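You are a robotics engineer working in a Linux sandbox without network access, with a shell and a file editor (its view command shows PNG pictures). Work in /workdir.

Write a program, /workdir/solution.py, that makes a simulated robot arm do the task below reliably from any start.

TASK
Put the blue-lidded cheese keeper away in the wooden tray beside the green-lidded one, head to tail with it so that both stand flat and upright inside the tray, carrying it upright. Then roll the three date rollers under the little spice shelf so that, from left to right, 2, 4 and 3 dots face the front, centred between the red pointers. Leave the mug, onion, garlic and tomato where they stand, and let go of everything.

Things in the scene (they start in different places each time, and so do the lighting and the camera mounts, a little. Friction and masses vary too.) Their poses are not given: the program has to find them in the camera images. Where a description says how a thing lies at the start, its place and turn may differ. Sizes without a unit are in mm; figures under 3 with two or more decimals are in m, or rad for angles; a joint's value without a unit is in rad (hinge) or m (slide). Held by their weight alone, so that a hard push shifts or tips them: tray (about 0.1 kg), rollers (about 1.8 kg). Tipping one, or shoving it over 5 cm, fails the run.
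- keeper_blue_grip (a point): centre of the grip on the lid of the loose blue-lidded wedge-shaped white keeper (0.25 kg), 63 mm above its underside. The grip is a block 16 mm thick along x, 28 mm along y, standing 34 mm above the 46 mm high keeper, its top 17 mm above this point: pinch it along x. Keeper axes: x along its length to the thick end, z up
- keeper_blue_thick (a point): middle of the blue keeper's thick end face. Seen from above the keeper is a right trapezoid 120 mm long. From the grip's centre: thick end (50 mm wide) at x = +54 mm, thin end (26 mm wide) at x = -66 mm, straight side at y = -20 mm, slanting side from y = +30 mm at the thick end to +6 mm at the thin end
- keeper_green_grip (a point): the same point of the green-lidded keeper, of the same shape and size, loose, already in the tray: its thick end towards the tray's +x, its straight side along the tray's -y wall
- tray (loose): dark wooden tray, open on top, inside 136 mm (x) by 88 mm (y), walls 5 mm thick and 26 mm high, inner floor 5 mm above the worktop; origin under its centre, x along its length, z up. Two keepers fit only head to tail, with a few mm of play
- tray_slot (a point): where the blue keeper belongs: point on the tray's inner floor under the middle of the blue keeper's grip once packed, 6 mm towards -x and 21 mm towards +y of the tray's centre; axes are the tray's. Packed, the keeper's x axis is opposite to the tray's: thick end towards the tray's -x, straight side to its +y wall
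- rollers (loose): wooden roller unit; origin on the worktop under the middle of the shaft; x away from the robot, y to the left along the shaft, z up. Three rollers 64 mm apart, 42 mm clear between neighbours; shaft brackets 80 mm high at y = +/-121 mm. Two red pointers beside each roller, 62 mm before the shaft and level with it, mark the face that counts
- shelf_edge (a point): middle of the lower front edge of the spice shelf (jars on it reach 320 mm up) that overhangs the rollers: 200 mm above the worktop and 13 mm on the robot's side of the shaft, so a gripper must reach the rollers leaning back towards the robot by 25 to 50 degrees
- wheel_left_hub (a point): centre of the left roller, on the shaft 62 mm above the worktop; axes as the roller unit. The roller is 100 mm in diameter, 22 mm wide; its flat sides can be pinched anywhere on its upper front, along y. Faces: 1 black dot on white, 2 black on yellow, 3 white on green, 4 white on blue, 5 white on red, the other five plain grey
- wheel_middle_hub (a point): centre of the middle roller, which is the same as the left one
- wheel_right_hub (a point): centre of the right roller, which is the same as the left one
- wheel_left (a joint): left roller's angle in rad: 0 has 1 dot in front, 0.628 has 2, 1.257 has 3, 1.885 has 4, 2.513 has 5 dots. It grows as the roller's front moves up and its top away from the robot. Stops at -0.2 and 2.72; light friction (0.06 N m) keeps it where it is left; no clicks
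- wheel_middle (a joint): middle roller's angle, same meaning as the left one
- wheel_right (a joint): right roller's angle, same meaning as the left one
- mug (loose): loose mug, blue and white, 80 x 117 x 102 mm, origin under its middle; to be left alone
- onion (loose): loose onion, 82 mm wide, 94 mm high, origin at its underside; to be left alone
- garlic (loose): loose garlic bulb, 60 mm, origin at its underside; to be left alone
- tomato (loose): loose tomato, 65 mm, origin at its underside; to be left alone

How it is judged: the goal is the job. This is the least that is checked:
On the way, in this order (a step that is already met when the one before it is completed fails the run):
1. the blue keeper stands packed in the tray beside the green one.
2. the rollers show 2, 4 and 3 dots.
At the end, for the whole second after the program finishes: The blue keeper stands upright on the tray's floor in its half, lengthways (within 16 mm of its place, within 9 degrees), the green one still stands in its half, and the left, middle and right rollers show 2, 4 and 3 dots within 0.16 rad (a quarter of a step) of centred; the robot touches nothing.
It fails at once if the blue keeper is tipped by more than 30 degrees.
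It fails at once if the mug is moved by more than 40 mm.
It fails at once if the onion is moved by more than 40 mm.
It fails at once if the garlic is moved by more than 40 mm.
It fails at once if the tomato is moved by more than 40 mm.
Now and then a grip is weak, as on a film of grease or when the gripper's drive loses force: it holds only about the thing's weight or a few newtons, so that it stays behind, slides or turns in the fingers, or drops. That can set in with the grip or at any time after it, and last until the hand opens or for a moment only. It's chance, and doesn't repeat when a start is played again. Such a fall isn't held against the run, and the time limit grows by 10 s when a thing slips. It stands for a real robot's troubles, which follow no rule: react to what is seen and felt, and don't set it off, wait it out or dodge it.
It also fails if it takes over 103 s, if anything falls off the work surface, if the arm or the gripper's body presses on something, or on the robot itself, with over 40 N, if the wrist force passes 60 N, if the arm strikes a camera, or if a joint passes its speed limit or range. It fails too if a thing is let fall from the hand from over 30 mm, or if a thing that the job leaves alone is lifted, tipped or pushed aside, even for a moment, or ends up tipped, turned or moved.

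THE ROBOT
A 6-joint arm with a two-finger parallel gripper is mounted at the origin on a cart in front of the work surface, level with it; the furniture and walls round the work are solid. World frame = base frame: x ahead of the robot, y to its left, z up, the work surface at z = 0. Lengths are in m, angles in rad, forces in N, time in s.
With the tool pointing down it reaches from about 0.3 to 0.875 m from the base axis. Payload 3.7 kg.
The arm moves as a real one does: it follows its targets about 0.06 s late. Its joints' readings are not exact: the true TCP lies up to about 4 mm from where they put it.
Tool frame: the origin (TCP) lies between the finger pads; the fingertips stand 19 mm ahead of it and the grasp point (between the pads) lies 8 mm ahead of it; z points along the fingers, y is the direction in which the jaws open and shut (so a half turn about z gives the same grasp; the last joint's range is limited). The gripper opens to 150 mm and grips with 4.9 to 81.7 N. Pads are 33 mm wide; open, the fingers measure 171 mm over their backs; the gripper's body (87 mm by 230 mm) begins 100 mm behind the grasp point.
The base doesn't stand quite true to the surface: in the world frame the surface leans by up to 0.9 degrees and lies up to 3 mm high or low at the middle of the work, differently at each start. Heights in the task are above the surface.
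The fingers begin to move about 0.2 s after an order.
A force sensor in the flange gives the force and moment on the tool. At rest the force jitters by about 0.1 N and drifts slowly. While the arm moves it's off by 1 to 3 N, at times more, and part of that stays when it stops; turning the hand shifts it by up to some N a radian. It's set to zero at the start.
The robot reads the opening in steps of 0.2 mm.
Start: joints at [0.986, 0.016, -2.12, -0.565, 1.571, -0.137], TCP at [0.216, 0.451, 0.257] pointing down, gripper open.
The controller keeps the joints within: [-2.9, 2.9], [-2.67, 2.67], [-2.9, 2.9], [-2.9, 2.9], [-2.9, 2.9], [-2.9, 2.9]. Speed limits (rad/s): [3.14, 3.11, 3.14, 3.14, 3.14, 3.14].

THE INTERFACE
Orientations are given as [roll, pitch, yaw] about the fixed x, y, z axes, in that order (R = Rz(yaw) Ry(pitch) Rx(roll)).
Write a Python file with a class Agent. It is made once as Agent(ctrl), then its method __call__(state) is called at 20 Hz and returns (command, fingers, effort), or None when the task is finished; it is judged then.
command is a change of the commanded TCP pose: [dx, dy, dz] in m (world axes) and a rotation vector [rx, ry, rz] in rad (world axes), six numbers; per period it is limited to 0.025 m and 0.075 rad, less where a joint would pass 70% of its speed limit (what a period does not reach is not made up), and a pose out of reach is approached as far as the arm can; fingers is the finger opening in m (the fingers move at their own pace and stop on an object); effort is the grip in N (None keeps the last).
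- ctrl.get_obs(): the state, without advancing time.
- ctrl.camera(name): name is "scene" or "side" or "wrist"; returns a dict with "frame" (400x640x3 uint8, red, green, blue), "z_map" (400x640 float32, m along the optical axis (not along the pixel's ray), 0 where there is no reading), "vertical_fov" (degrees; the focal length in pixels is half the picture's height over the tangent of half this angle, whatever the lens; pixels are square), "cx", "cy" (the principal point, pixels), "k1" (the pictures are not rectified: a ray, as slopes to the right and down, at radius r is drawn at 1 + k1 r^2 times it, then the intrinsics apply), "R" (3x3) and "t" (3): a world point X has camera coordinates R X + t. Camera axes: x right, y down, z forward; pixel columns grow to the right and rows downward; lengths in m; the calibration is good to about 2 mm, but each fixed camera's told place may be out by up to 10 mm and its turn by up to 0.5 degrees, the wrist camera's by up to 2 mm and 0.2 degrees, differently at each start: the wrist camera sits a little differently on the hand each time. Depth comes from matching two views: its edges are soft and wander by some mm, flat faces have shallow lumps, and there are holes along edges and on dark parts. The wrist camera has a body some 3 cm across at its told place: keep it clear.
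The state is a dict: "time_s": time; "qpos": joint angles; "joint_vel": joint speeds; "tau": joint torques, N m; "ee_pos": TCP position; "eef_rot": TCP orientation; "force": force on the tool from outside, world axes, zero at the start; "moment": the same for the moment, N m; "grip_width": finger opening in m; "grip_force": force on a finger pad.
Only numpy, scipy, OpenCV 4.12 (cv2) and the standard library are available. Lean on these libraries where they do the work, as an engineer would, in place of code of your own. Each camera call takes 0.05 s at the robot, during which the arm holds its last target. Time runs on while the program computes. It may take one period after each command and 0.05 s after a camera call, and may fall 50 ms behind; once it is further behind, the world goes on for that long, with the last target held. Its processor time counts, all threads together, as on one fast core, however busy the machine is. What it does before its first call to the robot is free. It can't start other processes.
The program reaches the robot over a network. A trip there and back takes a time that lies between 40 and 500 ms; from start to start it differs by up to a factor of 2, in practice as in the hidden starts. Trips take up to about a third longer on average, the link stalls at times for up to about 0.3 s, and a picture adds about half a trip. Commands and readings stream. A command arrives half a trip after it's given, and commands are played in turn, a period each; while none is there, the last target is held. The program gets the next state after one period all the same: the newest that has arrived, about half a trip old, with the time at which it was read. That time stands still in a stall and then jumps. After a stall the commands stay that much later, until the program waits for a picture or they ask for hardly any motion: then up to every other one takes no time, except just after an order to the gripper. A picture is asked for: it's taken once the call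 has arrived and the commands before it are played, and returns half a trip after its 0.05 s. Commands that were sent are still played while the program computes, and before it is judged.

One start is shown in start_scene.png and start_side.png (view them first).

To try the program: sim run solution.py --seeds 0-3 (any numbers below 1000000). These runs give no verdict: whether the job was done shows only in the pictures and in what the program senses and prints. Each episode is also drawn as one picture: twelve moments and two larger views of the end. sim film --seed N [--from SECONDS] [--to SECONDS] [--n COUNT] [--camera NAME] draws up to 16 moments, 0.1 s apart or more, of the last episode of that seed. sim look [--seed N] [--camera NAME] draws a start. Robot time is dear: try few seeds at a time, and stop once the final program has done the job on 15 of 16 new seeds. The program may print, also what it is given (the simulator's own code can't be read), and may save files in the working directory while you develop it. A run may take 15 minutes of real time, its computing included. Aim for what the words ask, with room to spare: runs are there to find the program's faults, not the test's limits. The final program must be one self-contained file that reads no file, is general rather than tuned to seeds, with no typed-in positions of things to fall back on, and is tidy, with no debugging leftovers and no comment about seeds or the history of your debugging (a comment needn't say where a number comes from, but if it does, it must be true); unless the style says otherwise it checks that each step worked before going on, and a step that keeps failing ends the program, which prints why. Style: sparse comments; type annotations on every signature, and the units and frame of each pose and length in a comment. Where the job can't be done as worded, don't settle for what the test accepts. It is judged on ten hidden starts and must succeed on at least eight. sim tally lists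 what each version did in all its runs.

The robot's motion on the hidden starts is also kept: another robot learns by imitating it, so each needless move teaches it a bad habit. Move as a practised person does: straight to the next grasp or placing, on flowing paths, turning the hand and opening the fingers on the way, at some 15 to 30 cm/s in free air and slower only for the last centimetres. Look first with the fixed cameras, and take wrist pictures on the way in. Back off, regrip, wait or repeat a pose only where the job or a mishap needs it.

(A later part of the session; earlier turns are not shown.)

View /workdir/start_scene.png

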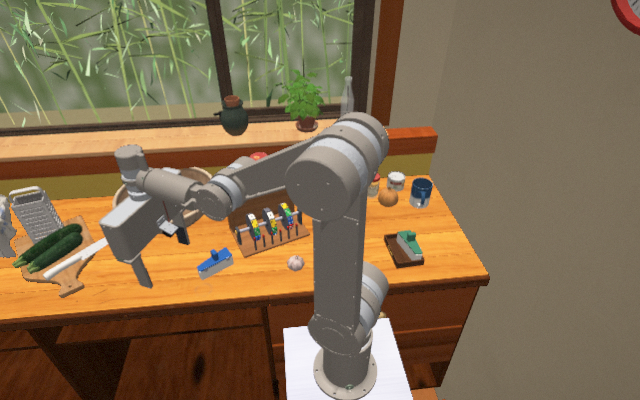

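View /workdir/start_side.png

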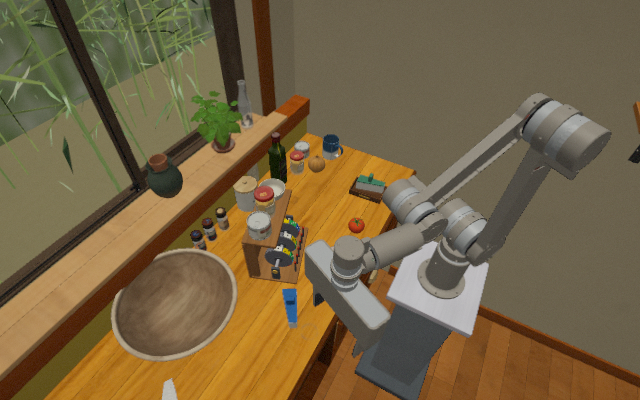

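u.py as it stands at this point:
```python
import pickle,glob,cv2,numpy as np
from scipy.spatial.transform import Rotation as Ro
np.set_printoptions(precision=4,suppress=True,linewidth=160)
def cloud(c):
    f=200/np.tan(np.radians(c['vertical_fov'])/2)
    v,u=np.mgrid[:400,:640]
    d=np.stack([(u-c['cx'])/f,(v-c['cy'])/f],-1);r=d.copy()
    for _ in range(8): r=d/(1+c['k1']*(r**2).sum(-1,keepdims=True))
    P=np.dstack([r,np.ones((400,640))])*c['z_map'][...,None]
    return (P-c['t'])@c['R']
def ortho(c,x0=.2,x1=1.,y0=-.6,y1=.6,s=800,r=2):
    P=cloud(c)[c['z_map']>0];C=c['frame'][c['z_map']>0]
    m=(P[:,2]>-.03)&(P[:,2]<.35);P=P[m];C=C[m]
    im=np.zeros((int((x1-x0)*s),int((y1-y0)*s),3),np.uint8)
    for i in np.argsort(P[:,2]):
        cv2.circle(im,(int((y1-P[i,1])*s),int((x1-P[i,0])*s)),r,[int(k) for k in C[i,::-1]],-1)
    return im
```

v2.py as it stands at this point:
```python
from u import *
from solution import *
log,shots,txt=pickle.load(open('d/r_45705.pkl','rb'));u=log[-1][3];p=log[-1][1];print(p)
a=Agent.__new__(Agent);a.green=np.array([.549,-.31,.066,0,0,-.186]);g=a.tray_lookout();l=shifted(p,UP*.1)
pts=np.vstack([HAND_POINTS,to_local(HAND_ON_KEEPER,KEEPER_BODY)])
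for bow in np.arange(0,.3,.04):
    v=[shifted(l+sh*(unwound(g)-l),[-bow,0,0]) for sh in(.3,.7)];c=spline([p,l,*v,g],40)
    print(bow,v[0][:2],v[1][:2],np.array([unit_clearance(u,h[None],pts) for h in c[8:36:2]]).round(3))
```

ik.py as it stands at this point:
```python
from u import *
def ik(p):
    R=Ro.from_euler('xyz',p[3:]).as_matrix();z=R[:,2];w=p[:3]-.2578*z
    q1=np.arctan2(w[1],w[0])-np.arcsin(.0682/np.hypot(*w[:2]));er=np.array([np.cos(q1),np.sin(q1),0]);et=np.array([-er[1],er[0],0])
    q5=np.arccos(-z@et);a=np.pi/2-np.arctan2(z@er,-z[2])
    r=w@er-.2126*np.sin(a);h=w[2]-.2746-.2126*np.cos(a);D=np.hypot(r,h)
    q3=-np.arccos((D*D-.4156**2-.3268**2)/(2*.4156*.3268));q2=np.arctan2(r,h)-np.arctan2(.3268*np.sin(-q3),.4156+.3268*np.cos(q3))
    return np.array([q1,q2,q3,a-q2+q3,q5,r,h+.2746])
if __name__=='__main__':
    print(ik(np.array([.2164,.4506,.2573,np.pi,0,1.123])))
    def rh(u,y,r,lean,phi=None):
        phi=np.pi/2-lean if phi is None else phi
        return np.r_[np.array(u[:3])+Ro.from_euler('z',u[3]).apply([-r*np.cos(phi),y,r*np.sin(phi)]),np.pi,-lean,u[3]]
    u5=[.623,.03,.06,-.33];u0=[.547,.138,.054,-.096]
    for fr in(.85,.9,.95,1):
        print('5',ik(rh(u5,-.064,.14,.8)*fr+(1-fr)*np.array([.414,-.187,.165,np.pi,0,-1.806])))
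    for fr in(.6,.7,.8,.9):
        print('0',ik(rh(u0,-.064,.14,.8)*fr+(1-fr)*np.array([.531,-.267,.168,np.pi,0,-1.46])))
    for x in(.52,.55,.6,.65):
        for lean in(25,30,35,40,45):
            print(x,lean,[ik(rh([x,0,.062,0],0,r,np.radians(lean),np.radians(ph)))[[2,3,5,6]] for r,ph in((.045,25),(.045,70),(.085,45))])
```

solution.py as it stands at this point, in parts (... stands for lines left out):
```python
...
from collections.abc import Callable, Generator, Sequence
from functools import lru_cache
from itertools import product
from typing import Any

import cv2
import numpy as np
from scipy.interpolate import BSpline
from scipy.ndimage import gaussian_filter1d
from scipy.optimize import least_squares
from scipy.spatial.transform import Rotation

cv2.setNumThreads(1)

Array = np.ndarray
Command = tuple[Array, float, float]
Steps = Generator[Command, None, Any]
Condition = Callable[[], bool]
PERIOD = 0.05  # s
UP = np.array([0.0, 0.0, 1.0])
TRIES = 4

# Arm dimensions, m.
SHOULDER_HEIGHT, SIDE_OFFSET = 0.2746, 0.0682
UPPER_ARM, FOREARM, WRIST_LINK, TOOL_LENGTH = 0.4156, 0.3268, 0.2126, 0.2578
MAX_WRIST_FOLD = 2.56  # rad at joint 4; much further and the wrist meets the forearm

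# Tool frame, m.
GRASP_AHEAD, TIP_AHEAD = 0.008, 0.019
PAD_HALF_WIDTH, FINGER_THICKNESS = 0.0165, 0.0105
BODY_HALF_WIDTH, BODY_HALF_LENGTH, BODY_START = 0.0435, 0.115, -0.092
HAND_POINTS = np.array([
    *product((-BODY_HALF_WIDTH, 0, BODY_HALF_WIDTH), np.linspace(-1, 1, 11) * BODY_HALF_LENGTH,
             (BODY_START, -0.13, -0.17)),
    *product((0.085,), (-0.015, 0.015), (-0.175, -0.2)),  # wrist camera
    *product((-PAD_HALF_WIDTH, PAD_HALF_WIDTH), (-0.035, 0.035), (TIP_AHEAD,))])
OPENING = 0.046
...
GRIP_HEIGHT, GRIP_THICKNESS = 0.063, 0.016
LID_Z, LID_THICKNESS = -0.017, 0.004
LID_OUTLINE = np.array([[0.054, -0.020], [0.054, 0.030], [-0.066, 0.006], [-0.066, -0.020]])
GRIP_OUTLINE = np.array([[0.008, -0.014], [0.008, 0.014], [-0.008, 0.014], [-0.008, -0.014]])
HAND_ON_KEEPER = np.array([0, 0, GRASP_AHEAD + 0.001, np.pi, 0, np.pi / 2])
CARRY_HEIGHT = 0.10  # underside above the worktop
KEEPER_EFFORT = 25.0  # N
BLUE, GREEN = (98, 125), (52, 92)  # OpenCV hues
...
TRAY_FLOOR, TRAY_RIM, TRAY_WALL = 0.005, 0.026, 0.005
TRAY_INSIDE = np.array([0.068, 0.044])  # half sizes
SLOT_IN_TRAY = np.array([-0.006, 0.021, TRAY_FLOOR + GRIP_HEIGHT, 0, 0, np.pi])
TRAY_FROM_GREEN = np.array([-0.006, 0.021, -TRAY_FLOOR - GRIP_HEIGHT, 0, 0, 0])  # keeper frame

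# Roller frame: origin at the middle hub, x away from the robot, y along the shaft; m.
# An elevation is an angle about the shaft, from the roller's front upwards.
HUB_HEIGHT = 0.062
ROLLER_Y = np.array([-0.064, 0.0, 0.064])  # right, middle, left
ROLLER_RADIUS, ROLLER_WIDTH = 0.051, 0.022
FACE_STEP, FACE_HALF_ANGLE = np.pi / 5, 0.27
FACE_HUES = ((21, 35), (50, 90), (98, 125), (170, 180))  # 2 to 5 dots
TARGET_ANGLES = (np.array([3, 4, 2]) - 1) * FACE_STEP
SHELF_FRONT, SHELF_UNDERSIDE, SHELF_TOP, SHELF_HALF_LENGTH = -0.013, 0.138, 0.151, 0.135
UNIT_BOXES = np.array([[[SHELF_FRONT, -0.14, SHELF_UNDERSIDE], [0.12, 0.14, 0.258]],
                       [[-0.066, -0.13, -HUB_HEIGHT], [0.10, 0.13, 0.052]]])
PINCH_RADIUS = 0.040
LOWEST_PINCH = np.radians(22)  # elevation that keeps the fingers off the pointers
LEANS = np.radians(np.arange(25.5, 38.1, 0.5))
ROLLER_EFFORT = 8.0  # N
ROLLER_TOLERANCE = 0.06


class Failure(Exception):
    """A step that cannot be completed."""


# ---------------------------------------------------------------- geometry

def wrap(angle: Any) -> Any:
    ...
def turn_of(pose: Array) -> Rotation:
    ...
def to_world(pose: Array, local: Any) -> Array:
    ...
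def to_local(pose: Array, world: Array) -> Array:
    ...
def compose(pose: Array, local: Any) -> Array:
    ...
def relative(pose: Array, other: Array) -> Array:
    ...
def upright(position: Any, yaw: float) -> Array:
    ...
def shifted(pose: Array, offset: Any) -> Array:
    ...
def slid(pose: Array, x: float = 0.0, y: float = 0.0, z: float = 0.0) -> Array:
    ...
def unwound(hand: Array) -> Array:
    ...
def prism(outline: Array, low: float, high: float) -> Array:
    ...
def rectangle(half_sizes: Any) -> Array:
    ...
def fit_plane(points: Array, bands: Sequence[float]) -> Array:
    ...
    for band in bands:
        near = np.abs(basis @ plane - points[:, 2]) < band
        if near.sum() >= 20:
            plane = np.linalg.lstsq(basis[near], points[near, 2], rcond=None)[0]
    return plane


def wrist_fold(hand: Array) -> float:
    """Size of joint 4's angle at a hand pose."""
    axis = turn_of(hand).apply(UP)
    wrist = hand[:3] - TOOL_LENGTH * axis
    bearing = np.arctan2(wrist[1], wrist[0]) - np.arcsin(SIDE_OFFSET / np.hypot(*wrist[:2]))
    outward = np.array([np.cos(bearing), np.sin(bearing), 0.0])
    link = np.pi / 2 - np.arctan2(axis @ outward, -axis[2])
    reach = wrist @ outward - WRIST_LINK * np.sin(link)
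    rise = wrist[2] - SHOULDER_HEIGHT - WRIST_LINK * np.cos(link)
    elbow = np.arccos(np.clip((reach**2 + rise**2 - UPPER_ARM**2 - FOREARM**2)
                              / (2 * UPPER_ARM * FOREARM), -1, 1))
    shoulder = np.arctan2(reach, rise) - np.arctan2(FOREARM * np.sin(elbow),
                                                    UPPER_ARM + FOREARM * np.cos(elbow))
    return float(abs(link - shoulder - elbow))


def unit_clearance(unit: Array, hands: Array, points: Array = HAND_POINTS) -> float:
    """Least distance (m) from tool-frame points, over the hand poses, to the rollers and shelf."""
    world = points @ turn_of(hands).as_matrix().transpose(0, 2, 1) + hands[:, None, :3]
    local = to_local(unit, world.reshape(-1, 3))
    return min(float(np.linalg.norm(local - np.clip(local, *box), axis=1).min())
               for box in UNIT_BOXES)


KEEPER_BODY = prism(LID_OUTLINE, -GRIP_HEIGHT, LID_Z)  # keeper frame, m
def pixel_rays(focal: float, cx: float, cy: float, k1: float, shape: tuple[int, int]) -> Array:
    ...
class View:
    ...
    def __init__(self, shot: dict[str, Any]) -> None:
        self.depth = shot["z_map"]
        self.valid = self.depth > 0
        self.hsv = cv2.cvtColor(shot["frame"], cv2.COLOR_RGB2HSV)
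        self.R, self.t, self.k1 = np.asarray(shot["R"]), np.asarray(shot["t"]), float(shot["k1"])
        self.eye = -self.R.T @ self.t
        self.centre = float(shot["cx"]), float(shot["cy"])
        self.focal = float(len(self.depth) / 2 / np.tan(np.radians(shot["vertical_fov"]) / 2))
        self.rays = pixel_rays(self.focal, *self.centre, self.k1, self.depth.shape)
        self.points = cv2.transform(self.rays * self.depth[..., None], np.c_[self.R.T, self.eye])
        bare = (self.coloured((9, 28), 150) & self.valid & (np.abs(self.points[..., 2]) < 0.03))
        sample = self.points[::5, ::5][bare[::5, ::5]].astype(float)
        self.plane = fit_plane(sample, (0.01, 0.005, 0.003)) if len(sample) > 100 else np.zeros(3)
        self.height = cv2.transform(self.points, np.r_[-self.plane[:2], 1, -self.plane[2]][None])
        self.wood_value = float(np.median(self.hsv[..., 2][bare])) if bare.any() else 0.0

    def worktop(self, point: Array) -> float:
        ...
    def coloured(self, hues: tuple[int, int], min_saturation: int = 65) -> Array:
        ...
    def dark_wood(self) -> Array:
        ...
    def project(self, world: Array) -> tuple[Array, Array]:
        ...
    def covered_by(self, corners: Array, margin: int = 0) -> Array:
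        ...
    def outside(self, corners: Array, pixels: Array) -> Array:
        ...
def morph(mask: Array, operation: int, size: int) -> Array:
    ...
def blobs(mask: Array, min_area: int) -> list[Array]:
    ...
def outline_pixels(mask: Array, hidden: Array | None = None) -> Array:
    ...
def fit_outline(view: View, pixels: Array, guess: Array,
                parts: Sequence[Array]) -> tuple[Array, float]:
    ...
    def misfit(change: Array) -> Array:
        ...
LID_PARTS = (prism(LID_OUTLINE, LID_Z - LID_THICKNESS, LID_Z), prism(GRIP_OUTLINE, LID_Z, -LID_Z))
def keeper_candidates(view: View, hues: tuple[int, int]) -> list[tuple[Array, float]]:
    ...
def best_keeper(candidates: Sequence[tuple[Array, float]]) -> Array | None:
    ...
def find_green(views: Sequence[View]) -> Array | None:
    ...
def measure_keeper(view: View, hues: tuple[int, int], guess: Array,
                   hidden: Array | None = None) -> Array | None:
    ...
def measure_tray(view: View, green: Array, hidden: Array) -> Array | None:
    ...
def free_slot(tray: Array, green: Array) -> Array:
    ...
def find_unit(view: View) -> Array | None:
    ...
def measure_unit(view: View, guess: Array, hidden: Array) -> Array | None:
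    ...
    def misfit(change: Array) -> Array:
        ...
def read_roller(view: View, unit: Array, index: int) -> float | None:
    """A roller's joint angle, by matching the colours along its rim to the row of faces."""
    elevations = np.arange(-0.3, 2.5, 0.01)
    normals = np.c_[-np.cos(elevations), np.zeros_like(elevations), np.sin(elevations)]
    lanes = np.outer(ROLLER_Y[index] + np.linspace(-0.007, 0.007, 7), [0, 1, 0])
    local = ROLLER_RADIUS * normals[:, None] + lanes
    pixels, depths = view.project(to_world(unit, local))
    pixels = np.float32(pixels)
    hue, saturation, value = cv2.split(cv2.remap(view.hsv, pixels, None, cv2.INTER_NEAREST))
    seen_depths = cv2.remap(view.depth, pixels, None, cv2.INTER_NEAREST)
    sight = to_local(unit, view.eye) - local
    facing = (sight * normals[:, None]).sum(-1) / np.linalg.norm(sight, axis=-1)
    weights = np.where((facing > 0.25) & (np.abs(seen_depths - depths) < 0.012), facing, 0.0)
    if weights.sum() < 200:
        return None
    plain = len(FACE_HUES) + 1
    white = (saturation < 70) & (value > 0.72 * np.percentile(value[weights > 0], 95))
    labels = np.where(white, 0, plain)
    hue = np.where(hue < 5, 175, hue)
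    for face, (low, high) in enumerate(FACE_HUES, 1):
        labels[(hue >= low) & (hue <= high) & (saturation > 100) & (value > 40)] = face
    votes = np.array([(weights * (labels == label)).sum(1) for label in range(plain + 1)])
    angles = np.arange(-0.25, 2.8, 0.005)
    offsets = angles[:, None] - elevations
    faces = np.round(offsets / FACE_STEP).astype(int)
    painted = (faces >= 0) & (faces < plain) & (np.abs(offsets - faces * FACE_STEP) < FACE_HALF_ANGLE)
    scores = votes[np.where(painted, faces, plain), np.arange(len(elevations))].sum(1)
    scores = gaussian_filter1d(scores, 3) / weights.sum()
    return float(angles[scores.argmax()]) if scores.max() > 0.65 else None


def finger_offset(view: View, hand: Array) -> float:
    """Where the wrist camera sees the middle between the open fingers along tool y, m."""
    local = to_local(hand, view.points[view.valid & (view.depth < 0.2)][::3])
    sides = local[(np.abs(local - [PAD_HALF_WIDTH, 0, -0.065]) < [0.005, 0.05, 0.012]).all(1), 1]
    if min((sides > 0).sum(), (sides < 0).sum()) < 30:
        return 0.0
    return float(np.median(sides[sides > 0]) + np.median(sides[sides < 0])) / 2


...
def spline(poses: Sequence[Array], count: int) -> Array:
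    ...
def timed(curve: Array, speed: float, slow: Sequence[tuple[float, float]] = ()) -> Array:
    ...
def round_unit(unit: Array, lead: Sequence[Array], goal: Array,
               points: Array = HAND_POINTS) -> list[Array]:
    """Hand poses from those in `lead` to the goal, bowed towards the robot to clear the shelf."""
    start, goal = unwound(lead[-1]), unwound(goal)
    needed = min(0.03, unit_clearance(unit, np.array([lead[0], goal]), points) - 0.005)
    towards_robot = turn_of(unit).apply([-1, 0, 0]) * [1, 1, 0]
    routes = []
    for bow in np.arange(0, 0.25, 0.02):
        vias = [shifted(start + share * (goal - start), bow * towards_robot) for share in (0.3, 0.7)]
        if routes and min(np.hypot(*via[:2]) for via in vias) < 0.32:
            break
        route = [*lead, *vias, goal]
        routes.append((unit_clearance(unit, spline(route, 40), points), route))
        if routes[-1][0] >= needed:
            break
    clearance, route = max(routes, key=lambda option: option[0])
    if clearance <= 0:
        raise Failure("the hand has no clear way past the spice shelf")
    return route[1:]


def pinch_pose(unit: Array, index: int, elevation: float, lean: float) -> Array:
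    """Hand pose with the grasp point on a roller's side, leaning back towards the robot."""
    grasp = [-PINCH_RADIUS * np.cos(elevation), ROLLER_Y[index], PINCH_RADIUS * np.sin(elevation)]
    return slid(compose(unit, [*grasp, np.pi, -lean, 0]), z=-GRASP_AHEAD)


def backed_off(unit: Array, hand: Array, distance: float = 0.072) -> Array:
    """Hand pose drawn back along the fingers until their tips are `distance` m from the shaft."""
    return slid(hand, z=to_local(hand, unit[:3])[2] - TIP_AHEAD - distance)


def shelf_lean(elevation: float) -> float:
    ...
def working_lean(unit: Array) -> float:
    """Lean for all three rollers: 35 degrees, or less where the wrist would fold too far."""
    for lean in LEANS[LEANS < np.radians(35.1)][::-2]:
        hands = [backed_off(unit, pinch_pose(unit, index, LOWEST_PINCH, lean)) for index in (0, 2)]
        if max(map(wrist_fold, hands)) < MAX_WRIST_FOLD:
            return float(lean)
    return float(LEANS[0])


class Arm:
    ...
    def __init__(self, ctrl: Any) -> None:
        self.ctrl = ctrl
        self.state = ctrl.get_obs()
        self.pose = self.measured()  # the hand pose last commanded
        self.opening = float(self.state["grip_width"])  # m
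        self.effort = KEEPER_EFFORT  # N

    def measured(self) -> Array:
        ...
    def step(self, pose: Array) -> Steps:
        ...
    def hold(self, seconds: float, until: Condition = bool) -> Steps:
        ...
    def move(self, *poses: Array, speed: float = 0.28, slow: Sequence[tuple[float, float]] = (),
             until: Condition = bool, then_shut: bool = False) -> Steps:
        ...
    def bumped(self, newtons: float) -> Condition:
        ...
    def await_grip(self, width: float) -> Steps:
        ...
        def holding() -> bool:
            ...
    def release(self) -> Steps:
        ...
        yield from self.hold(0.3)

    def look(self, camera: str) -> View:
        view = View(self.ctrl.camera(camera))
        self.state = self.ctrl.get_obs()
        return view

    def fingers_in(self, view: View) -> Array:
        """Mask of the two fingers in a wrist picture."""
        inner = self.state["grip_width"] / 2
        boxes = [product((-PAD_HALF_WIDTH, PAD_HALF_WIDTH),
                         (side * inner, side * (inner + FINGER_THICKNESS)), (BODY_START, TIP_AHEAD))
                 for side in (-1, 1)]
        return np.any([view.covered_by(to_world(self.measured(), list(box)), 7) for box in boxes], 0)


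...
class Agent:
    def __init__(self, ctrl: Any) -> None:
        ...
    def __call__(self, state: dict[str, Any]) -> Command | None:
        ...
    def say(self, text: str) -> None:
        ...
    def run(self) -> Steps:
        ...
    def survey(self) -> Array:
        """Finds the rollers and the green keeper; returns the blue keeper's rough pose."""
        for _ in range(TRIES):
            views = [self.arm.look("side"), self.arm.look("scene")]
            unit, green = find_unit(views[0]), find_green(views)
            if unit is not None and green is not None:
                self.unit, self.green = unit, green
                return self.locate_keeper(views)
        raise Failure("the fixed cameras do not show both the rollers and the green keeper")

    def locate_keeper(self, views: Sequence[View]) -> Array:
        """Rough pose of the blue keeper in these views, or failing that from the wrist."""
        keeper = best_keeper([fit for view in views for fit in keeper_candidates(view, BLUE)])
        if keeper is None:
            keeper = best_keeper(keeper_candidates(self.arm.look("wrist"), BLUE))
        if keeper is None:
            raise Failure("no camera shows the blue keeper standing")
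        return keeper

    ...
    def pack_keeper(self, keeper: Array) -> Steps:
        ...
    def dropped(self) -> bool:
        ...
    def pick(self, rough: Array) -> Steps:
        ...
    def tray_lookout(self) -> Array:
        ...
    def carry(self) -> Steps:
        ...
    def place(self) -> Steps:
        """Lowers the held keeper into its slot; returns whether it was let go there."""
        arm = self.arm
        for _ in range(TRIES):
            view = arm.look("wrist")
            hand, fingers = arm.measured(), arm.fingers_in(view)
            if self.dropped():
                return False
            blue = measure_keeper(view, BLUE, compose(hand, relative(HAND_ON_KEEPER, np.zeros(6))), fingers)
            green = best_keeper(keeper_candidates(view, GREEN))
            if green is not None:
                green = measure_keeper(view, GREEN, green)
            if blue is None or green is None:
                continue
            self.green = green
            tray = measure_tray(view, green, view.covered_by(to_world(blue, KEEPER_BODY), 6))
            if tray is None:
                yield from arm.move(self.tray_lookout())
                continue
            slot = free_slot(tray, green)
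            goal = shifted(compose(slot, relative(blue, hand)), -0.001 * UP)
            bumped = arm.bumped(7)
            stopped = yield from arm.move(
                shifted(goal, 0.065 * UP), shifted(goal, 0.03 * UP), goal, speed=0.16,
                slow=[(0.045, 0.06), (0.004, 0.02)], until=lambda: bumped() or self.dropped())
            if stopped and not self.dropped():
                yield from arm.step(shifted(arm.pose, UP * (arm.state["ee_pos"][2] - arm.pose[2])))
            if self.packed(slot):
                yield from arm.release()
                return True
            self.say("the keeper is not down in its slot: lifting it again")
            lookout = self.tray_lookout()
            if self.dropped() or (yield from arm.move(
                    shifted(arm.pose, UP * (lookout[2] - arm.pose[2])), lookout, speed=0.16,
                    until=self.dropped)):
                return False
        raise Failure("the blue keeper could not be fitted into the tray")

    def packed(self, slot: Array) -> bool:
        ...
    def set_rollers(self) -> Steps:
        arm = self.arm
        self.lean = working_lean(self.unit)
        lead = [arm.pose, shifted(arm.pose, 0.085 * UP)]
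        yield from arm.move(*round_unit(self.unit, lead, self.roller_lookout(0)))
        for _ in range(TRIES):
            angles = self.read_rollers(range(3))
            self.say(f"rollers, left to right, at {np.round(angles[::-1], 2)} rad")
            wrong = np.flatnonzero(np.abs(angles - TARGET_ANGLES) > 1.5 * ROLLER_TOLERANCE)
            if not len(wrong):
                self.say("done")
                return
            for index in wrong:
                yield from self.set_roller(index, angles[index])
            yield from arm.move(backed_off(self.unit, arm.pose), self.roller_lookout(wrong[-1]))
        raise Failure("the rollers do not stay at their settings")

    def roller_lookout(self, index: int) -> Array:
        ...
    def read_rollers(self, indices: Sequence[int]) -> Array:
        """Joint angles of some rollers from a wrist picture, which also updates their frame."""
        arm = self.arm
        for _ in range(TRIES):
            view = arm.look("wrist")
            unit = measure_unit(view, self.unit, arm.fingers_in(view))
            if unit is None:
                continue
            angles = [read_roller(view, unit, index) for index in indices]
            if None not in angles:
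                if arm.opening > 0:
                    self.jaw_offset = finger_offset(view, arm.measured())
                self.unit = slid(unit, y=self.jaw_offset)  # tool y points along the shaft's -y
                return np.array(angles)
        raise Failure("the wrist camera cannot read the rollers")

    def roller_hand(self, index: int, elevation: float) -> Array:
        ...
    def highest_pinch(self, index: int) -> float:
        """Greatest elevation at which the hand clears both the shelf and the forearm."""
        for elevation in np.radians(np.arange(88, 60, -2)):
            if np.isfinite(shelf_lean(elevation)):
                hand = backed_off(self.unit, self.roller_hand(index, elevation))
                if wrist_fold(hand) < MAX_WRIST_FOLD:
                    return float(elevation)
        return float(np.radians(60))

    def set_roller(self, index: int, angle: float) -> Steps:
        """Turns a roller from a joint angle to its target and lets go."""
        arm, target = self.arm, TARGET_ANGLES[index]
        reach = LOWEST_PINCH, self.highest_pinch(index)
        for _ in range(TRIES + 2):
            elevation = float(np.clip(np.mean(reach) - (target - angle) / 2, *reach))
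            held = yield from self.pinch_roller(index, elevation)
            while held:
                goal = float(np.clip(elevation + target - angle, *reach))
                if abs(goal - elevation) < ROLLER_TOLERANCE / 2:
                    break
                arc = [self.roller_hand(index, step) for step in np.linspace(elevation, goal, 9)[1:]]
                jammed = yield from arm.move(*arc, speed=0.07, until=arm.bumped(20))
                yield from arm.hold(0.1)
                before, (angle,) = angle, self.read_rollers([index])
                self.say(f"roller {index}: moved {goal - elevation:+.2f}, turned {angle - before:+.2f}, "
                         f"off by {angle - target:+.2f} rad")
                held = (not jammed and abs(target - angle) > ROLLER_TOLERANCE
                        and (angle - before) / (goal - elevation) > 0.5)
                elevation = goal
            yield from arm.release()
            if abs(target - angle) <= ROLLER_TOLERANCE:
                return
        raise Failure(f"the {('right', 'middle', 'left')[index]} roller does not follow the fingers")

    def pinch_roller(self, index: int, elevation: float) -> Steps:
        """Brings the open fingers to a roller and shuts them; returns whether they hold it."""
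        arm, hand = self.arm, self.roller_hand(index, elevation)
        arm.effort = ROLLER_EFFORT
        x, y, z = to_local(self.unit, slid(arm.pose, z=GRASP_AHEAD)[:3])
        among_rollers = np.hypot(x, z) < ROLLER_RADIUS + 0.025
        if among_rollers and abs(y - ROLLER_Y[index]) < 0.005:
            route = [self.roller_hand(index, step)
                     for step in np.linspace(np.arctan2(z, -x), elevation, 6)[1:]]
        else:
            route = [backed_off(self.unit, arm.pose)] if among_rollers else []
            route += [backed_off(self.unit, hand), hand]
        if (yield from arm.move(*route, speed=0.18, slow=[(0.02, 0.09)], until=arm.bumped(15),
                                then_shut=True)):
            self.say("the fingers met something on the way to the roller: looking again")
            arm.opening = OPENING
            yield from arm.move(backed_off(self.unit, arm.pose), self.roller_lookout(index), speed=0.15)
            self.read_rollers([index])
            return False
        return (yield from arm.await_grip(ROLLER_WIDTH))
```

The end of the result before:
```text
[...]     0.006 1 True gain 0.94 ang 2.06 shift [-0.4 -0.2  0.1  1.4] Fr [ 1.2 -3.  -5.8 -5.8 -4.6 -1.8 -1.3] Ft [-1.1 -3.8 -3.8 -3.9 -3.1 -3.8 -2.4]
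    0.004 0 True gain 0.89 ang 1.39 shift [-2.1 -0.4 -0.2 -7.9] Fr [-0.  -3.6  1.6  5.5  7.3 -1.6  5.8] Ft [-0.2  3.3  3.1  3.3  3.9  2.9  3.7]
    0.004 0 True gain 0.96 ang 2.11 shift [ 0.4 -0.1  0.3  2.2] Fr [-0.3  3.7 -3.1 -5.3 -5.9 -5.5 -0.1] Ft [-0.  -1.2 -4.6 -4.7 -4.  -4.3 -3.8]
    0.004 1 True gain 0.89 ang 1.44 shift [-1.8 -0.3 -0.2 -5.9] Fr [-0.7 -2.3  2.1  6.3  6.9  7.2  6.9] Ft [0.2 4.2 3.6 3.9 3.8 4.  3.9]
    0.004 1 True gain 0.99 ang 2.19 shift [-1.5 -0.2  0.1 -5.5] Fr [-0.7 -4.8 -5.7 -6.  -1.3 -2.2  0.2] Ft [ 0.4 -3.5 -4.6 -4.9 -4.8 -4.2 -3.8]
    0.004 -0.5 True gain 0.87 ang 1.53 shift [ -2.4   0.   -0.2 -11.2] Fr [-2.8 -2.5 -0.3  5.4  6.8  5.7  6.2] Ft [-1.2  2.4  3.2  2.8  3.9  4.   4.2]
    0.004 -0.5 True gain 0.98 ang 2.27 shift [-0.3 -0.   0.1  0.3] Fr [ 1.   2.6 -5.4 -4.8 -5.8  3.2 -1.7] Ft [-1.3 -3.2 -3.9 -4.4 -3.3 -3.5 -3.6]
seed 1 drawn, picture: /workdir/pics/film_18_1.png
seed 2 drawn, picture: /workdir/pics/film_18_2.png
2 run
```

```bash
cd /workdir; cat > v2.py <<'E'
from u import *
from solution import *
class C:
    def __init__(s,st):s.st=st
    def get_obs(s):return s.st
ims=[]
for f in sorted(glob.glob('d/low_*')):
    for sh,st,u in pickle.load(open(f,'rb')):
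        v=View(sh);u2=measure_unit(v,u,Arm(C(st)).fingers_in(v))
        print(u2,None if u2 is None else [read_roller(v,u2,i) for i in range(3)])
        ims.append(sh['frame'][120:330,260:380,::-1])
cv2.imwrite('a.png',cv2.resize(np.vstack([np.hstack(ims[:9]),np.hstack(ims[9:])]),None,fx=1.8,fy=1.8))
E
python3 v2.py
```

View /workdir/a.png

```text
[ 0.5868  0.0565  0.063   0.      0.     -0.148 ] [2.120000000000002, 0.975000000000001, 1.3750000000000013]
[ 0.5868  0.0564  0.0629  0.      0.     -0.147 ] [1.9200000000000017, 0.975000000000001, 1.3800000000000014]
[ 0.5865  0.0564  0.0629  0.      0.     -0.149 ] [1.7200000000000017, 0.975000000000001, 1.3800000000000014]
[ 0.5865  0.0565  0.063   0.      0.     -0.1493] [1.5300000000000016, 0.9700000000000011, 1.3800000000000014]
[ 0.5861  0.0567  0.063   0.      0.     -0.1505] [1.3550000000000013, 0.975000000000001, 1.3800000000000014]
[ 0.5857  0.0567  0.0629  0.      0.     -0.1493] [1.1650000000000014, 0.975000000000001, 1.3800000000000014]
[ 0.5857  0.0567  0.0629  0.      0.     -0.15  ] [0.975000000000001, 0.975000000000001, 1.3800000000000014]
[ 0.585   0.0567  0.0629  0.      0.     -0.1521] [0.8000000000000009, 0.975000000000001, 1.3800000000000014]
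[ 0.5842  0.0565  0.063   0.      0.     -0.1534] [0.6550000000000008, 0.975000000000001, 1.3750000000000013]
[ 0.6053 -0.0111  0.0629  0.      0.     -0.1778] [2.175000000000002, 1.3050000000000015, 1.5900000000000016]
[ 0.6054 -0.0111  0.063   0.      0.     -0.1767] [1.9750000000000019, 1.3000000000000014, 1.5900000000000016]
[ 0.6053 -0.0111  0.0629  0.      0.     -0.1775] [1.765000000000002, 1.3050000000000015, 1.5900000000000016]
[ 0.6053 -0.0113  0.0629  0.      0.     -0.1752] [1.5450000000000017, 1.3000000000000014, 1.5900000000000016]
[ 0.6053 -0.0113  0.063   0.      0.     -0.1768] [1.3550000000000013, 1.3000000000000014, 1.5850000000000017]
[ 0.6053 -0.0114  0.0629  0.      0.     -0.1765] [1.1550000000000011, 1.3050000000000015, 1.5950000000000015]
[ 0.6052 -0.0114  0.0629  0.      0.     -0.176 ] [0.9600000000000011, 1.3000000000000014, 1.5900000000000016]
[ 0.6053 -0.0114  0.0629  0.      0.     -0.1766] [0.7700000000000009, 1.3000000000000014, 1.5850000000000017]
[ 0.6052 -0.0114  0.0629  0.      0.     -0.1768] [0.5800000000000007, 1.3050000000000015, 1.5900000000000016]
```

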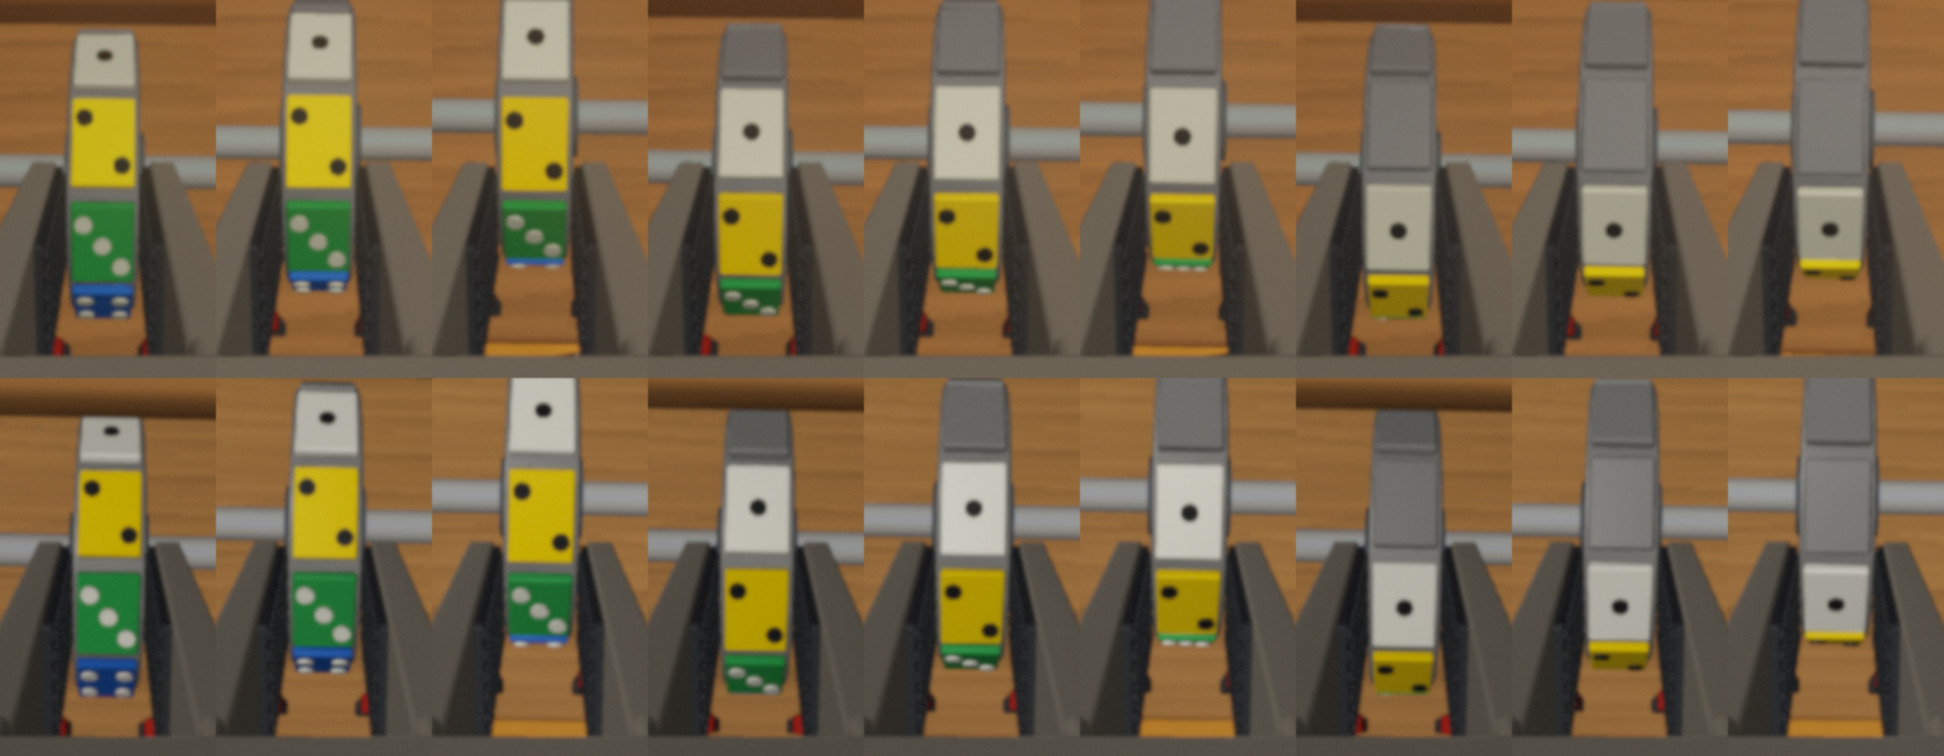

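```bash
cd /workdir; python3 - <<'E'
import re
s=open('solution.py').read()
def rep(a,b,n=1):
    global s
    assert s.count(a)>=1,a
    s=s.replace(a,b)
def between(a,b,new):
    global s
    i=s.index(a);j=s.index(b,i);s=s[:i]+new+s[j:]
between("    plain = len(FACE_HUES) + 1\n","def finger_offset",'''    labels = np.zeros(hue.shape, int)  # 0 stands for white and grey alike
    hue = np.where(hue < 5, 175, hue)
    for face, (low, high) in enumerate(FACE_HUES, 1):
        labels[(hue >= low) & (hue <= high) & (saturation > 100) & (value > 40)] = face
    votes = np.array([(weights * (labels == face)).sum(1) for face in range(len(FACE_HUES) + 1)])
    angles = np.arange(-0.25, 2.8, 0.005)
    offsets = angles[:, None] - elevations
    faces = np.round(offsets / FACE_STEP).astype(int)
    painted = (np.abs(offsets - faces * FACE_STEP) < FACE_HALF_ANGLE) & (faces <= len(FACE_HUES))
    expected = np.where(painted, np.maximum(faces, 0), 0)
    match = votes[expected, np.arange(len(elevations))].sum(1) / weights.sum()
    # Shading hides the white face's brightness, but not the step down at its upper edge.
    shade = np.log(np.median(value, axis=1) + 1.0)
    clear = minimum_filter1d((weights > 0).any(1).astype(int), 17)
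    edge = -clear * gaussian_filter1d(shade, 4, order=1)
    score = gaussian_filter1d(match, 3) + 3 * np.interp(angles + FACE_HALF_ANGLE, elevations, edge)
    best = score.argmax()
    return float(angles[best]) if match[best] > 0.65 else None


''')
rep("import gaussian_filter1d","import gaussian_filter1d, minimum_filter1d")
between("def wrist_fold","def unit_clearance",'''def fold_margin(hands: Array) -> float:
    """How much further (rad) the elbow and wrist may fold, at the worst of some hand poses."""
    axis = turn_of(hands).apply(UP)
    wrist = hands[:, :3] - TOOL_LENGTH * axis
    distance = np.hypot(wrist[:, 0], wrist[:, 1])
    bearing = np.arctan2(wrist[:, 1], wrist[:, 0]) - np.arcsin(SIDE_OFFSET / distance)
    outward = axis[:, 0] * np.cos(bearing) + axis[:, 1] * np.sin(bearing)
    link = np.pi / 2 - np.arctan2(outward, -axis[:, 2])
    reach = np.sqrt(distance**2 - SIDE_OFFSET**2) - WRIST_LINK * np.sin(link)
    rise = wrist[:, 2] - SHOULDER_HEIGHT - WRIST_LINK * np.cos(link)
    elbow = np.arccos(np.clip((reach**2 + rise**2 - UPPER_ARM**2 - FOREARM**2)
                              / (2 * UPPER_ARM * FOREARM), -1, 1))
    shoulder = np.arctan2(reach, rise) - np.arctan2(FOREARM * np.sin(elbow),
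                                                    UPPER_ARM + FOREARM * np.cos(elbow))
    return float(min(MAX_ELBOW_FOLD - elbow.max(), MAX_WRIST_FOLD - (shoulder + elbow - link).max()))


''')
rep("MAX_WRIST_FOLD = 2.56","MAX_ELBOW_FOLD = 2.83  # rad at joint 3\nMAX_WRIST_FOLD = 2.56")
between("    start, goal = unwound(lead[-1])","def pinch_pose",'''    start, goal = unwound(lead[-1]), unwound(goal)
    ends = np.array([lead[0], goal])
    wanted_gap = min(0.025, unit_clearance(unit, ends, points) - 0.005)
    wanted_margin = min(0.0, fold_margin(ends) - 0.01)
    towards_robot = turn_of(unit).apply([-1, 0, 0]) * [1, 1, 0]
    best, best_gap = None, 0.0
    for bow, shares in product(np.arange(0, 0.25, 0.025),
                               ((0.3, 0.7), (0.1, 0.5), (0.4, 0.9), (0.1, 0.9))):
        route = [*lead, *(shifted(start + share * (goal - start), bow * towards_robot)
                          for share in shares), goal]
        curve = spline(route, 40)
        gap = unit_clearance(unit, curve, points)
        if gap > best_gap and fold_margin(curve) >= wanted_margin:
            best, best_gap = route[1:], gap
            if gap >= wanted_gap:
                break
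    if best is None:
        raise Failure("the hand has no clear way past the spice shelf")
    return best


''')
between("def pinch_pose","def backed_off",'''def pinch_pose(unit: Array, index: int, elevation: float, lean: float) -> Array:
    """Hand pose with the fingertips on a roller's sides, leaning back towards the robot."""
    tips = [-PINCH_RADIUS * np.cos(elevation), ROLLER_Y[index], PINCH_RADIUS * np.sin(elevation)]
    return slid(compose(unit, [*tips, np.pi, -lean, 0]), z=-TIP_AHEAD)


''')
rep("distance: float = 0.072","distance: float = 0.075")
rep('''        if max(map(wrist_fold, hands)) < MAX_WRIST_FOLD:''','''        if fold_margin(np.array(hands)) > 0:''')
rep('''                if wrist_fold(hand) < MAX_WRIST_FOLD:''','''                if fold_margin(hand[None]) > 0:''')
between("PINCH_RADIUS = 0.040","class Failure",'''# The hand cannot turn with a roller, so the pads twist on it. A shallow, light pinch lets
# them do so without dragging the unit along.
PINCH_RADIUS = 0.043
ROLLER_EFFORT = 4.9  # N
FOLLOW_RATIO = 0.9  # roller's turn per turn of the fingertips about the shaft
LOWEST_PINCH = np.radians(23)  # elevation that keeps the fingers off the pointers
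LEANS = np.radians(np.arange(25.5, 38.1, 0.5))
TURN_TOLERANCE, FINAL_TOLERANCE = 0.05, 0.08  # rad


''')
# hand pose at the instant of the picture
rep('''        self.eye = -self.R.T @ self.t
''','''        self.eye = -self.R.T @ self.t
        self.pose = np.r_[self.eye, Rotation.from_matrix(self.R.T).as_euler("xyz")]
''')
rep('''        self.effort = KEEPER_EFFORT  # N
''','''        self.effort = KEEPER_EFFORT  # N
        self.mount = np.zeros(6)  # hand pose in the wrist camera's frame
''')
rep('''    def fingers_in(''','''    def learn_mount(self) -> View:
        """Takes a wrist picture at rest, to tie the camera's pose to the hand's."""
        view = self.look("wrist")
        self.mount = relative(view.pose, self.measured())
        return view

    def hand_in(self, view: View) -> Array:
        """Hand pose at the instant of a wrist picture."""
        return compose(view.pose, self.mount)

    def fingers_in(''')
rep("        return np.any([view.covered_by(to_world(self.measured(), list(box)), 7) for box in boxes], 0)",
"        hand = self.hand_in(view)\n        return np.any([view.covered_by(to_world(hand, list(box)), 7) for box in boxes], 0)")
rep("hand, fingers = arm.measured(), arm.fingers_in(view)","hand, fingers = arm.hand_in(view), arm.fingers_in(view)")
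rep("finger_offset(view, arm.measured())","finger_offset(view, arm.hand_in(view))")
rep("return self.locate_keeper(views)","return self.locate_keeper([*views, self.arm.learn_mount()])")
between('''        """Rough pose of the blue keeper in these''','''        if keeper is None:
            raise Failure("no camera''','''        """Rough pose of the blue keeper, from the view that shows it best."""
        keeper = best_keeper([fit for view in views for fit in keeper_candidates(view, BLUE)])
''')
rep("> 1.5 * ROLLER_TOLERANCE","> FINAL_TOLERANCE")
between("    def set_roller(self","    def pinch_roller",'''    def set_roller(self, index: int, angle: float) -> Steps:
        """Turns a roller from a joint angle to its target and lets go.

        Strokes are kept low on the rim, where they press up or down more than sideways.
        """
        arm, target = self.arm, TARGET_ANGLES[index]
        reach = LOWEST_PINCH, self.highest_pinch(index)
        for _ in range(TRIES + 2):
            stroke = (target - angle) / FOLLOW_RATIO
            elevation = float(np.clip(LOWEST_PINCH + 0.1 - stroke, *reach))
            held = yield from self.pinch_roller(index, elevation)
            while held:
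                goal = float(np.clip(elevation + (target - angle) / FOLLOW_RATIO, *reach))
                if abs(goal - elevation) < TURN_TOLERANCE:
                    break
                arc = [self.roller_hand(index, step) for step in np.linspace(elevation, goal, 9)[1:]]
                jammed = yield from arm.move(*arc, speed=0.05, until=arm.bumped(18))
                yield from arm.hold(0.1)
                before, (angle,) = angle, self.read_rollers([index])
                self.say(f"{ROLLER_NAMES[index]} roller turned {angle - before:+.2f} rad, "
                         f"now off by {angle - target:+.2f}")
                held = (not jammed and abs(target - angle) > TURN_TOLERANCE
                        and (angle - before) / (goal - elevation) > 0.4)
                elevation = goal
            yield from arm.release()
            if abs(target - angle) <= TURN_TOLERANCE:
                return
        raise Failure(f"the {ROLLER_NAMES[index]} roller does not follow the fingers")

''')
rep("ROLLER_Y = np.array([-0.064, 0.0, 0.064])  # right, middle, left","ROLLER_NAMES = ('right', 'middle', 'left')\nROLLER_Y = np.array([-0.064, 0.0, 0.064])".replace("'",'"'))
rep("slid(arm.pose, z=GRASP_AHEAD)[:3])","slid(arm.pose, z=TIP_AHEAD)[:3])")
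rep("ROLLER_RADIUS + 0.025","ROLLER_RADIUS + 0.015")
open('solution.py','w').write(s)
E
sed -i 's/Arm(C(st)).fingers_in(v)/np.zeros((400,640),bool)/' v2.py; python3 v2.py
cat > t2.py <<'E'
from u import *
from solution import *
from ik import ik
import time
rng=np.random.default_rng(0);res=[];bad=0
pts=np.vstack([HAND_POINTS,to_local(HAND_ON_KEEPER,KEEPER_BODY)])
for n in range(300):
    a=Agent.__new__(Agent);U=rng.uniform
    a.unit=upright([U(.535,.66),U(-.03,.15),.062],U(-.35,.35));a.green=upright([U(.4,.58),U(-.41,-.21),.068],U(-.3,.3));k=upright([U(.35,.55),U(.22,.41),.063],U(-2.1,-.9))
    h=compose(k,HAND_ON_KEEPER);sl=compose(compose(compose(a.green,TRAY_FROM_GREEN),SLOT_IN_TRAY),HAND_ON_KEEPER)
    if unit_clearance(a.unit,np.array([h,sl]),pts)<.025: continue
    a.lean=working_lean(a.unit);r=[np.degrees(a.lean),np.degrees(a.highest_pinch(1))]
    try:
      for lead,g,p in(([np.array([.216,.451,.257,np.pi,0,1.123])],slid(h,x=-.035,z=-.09),HAND_POINTS),([h,shifted(h,UP*.105)],a.tray_lookout(),pts),([sl,shifted(sl,UP*.085)],a.roller_lookout(0),HAND_POINTS)):
        t=time.process_time();ro=round_unit(a.unit,lead,g,p);t=time.process_time()-t
        P=timed(spline([lead[0],*ro],200),.28);q=np.array([ik(x)[:5] for x in P])
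        r+=[unit_clearance(a.unit,P,p)*1e3,q[:,2].min(),np.abs(np.diff(q,axis=0)).max()/.05/3.14,t*1e3]
      r+=[fold_margin(np.array([backed_off(a.unit,a.roller_hand(i,LOWEST_PINCH)) for i in range(3)]))]
      res.append(r)
    except Failure: print('fail',len(r),a.unit,a.green,k,unit_clearance(a.unit,g[None],p))
print(len(res));print(np.percentile(res,[0,5,50,95,100],axis=0).round(2))
E
OMP_NUM_THREADS=1 python3 t2.py
```

```text
[ 0.5868  0.0565  0.063   0.      0.     -0.1478] [2.120000000000002, 0.9800000000000011, 1.3800000000000014]
[ 0.5868  0.0564  0.0629  0.      0.     -0.1466] [1.925000000000002, 0.9800000000000011, 1.3800000000000014]
[ 0.5866  0.0564  0.0629  0.      0.     -0.1487] [1.7200000000000017, 0.9800000000000011, 1.3800000000000014]
[ 0.5865  0.0565  0.063   0.      0.     -0.149 ] [1.5300000000000016, 0.9800000000000011, 1.3850000000000016]
[ 0.5861  0.0567  0.0629  0.      0.     -0.15  ] [1.3600000000000014, 0.9800000000000011, 1.3800000000000014]
[ 0.5857  0.0567  0.0629  0.      0.     -0.1492] [1.1700000000000013, 0.9800000000000011, 1.3900000000000015]
[ 0.5858  0.0567  0.0629  0.      0.     -0.1495] [0.9700000000000011, 0.9800000000000011, 1.3850000000000016]
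[ 0.5851  0.0567  0.0629  0.      0.     -0.1517] [0.8000000000000009, 0.9800000000000011, 1.3900000000000015]
[ 0.5842  0.0565  0.063   0.      0.     -0.1531] [0.6600000000000008, 0.9800000000000011, 1.3800000000000014]
[ 0.6054 -0.0111  0.0629  0.      0.     -0.1772] [2.175000000000002, 1.3100000000000014, 1.5900000000000016]
[ 0.6055 -0.0111  0.063   0.      0.     -0.1761] [1.9800000000000022, 1.3050000000000015, 1.5900000000000016]
[ 0.6054 -0.0111  0.0629  0.      0.     -0.177 ] [1.7600000000000016, 1.3050000000000015, 1.5950000000000015]
[ 0.6053 -0.0113  0.0629  0.      0.     -0.1742] [1.5400000000000016, 1.3100000000000014, 1.6000000000000016]
[ 0.6053 -0.0113  0.063   0.      0.     -0.1762] [1.3500000000000014, 1.3050000000000015, 1.5900000000000016]
[ 0.6053 -0.0114  0.0629  0.      0.     -0.1761] [1.1600000000000013, 1.3100000000000014, 1.6000000000000016]
[ 0.6053 -0.0114  0.0629  0.      0.     -0.1746] [0.9600000000000011, 1.3100000000000014, 1.5900000000000016]
[ 0.6053 -0.0114  0.0629  0.      0.     -0.1759] [0.7700000000000009, 1.3050000000000015, 1.5900000000000016]
[ 0.6053 -0.0114  0.0629  0.      0.     -0.1764] [0.5800000000000007, 1.3100000000000014, 1.5900000000000016]
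fail 6 [ 0.6594  0.0269  0.062   0.      0.     -0.2221] [ 0.5584 -0.2475  0.068   0.      0.      0.1007] [ 0.5417  0.3959  0.063   0.      0.     -1.2021] 0.0
fail 6 [ 0.5529 -0.0275  0.062   0.      0.     -0.0463] [ 0.5372 -0.2872  0.068   0.      0.     -0.1055] [ 0.4934  0.3121  0.063   0.      0.     -0.9006] 0.0
fail 10 [ 0.5385  0.0899  0.062   0.      0.     -0.1958] [ 0.5038 -0.2509  0.068   0.      0.     -0.1009] [ 0.3991  0.3578  0.063   0.      0.     -1.5289] 0.024314075698708502
fail 6 [ 0.5381  0.0885  0.062   0.      0.     -0.0621] [ 0.561  -0.238   0.068   0.      0.      0.0203] [ 0.4255  0.3555  0.063   0.      0.     -1.2488] 0.047824521144892634
fail 6 [ 0.5457  0.0508  0.062   0.      0.     -0.1462] [ 0.495  -0.2393  0.068   0.      0.     -0.1923] [ 0.445   0.3307  0.063   0.      0.     -1.1762] 0.023536799490921318
fail 6 [ 0.6259  0.0169  0.062   0.      0.     -0.0055] [ 0.5409 -0.2703  0.068   0.      0.      0.1965] [ 0.4589  0.3449  0.063   0.      0.     -1.6642] 0.0
fail 10 [ 0.5387  0.0962  0.062   0.      0.     -0.2744] [ 0.4088 -0.2788  0.068   0.      0.      0.281 ] [ 0.3628  0.3644  0.063   0.      0.     -1.8256] 0.02359297493934886
fail 6 [ 0.6427 -0.0278  0.062   0.      0.     -0.2141] [ 0.5755 -0.2949  0.068   0.      0.     -0.221 ] [ 0.3509  0.2977  0.063   0.      0.     -1.5787] 0.004850469961007492
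fail 6 [ 0.5489 -0.024   0.062   0.      0.      0.0195] [ 0.4447 -0.2823  0.068   0.      0.     -0.1226] [ 0.4387  0.2469  0.063   0.      0.     -1.613 ] 0.0
fail 10 [ 0.5428  0.0705  0.062   0.      0.     -0.3371] [ 0.4771 -0.3269  0.068   0.      0.     -0.2487] [ 0.3664  0.3315  0.063   0.      0.     -2.0951] 0.02359297493934887
fail 6 [ 0.5911  0.0488  0.062   0.      0.     -0.1891] [ 0.5279 -0.2397  0.068   0.      0.     -0.0277] [ 0.5352  0.3562  0.063   0.      0.     -2.0079] 0.009890621703099484
fail 6 [0.5839 0.0342 0.062  0.     0.     0.3084] [ 0.5546 -0.2355  0.068   0.      0.      0.1054] [ 0.3537  0.3026  0.063   0.      0.     -0.9941] 0.0
fail 6 [ 0.5638  0.0334  0.062   0.      0.     -0.1754] [ 0.484  -0.2245  0.068   0.      0.     -0.1618] [ 0.3663  0.4011  0.063   0.      0.     -1.3354] 0.0
220
[[ 27.    76.    33.54  -2.55   0.08   0.82   0.    -2.79   0.2    0.83   1.25  -2.83   0.28   0.83  -0.03]
 [ 28.    82.    65.48  -2.51   0.09   0.87   9.66  -2.76   0.22   0.92  14.61  -2.82   0.32   0.9    0.  ]
 [ 34.    88.   145.16  -2.25   0.15   1.49  32.17  -2.52   0.28   7.95  19.55  -2.63   0.41   5.7    0.04]
 [ 35.    88.   245.49  -2.13   0.19   2.14  84.17  -2.37   0.4   39.09  22.9   -2.48   0.52  20.87   0.18]
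 [ 35.    88.   289.39  -2.12   0.21   2.46 158.88  -2.24   0.44  44.49  24.31  -2.43   0.56  47.82   0.3 ]]
```

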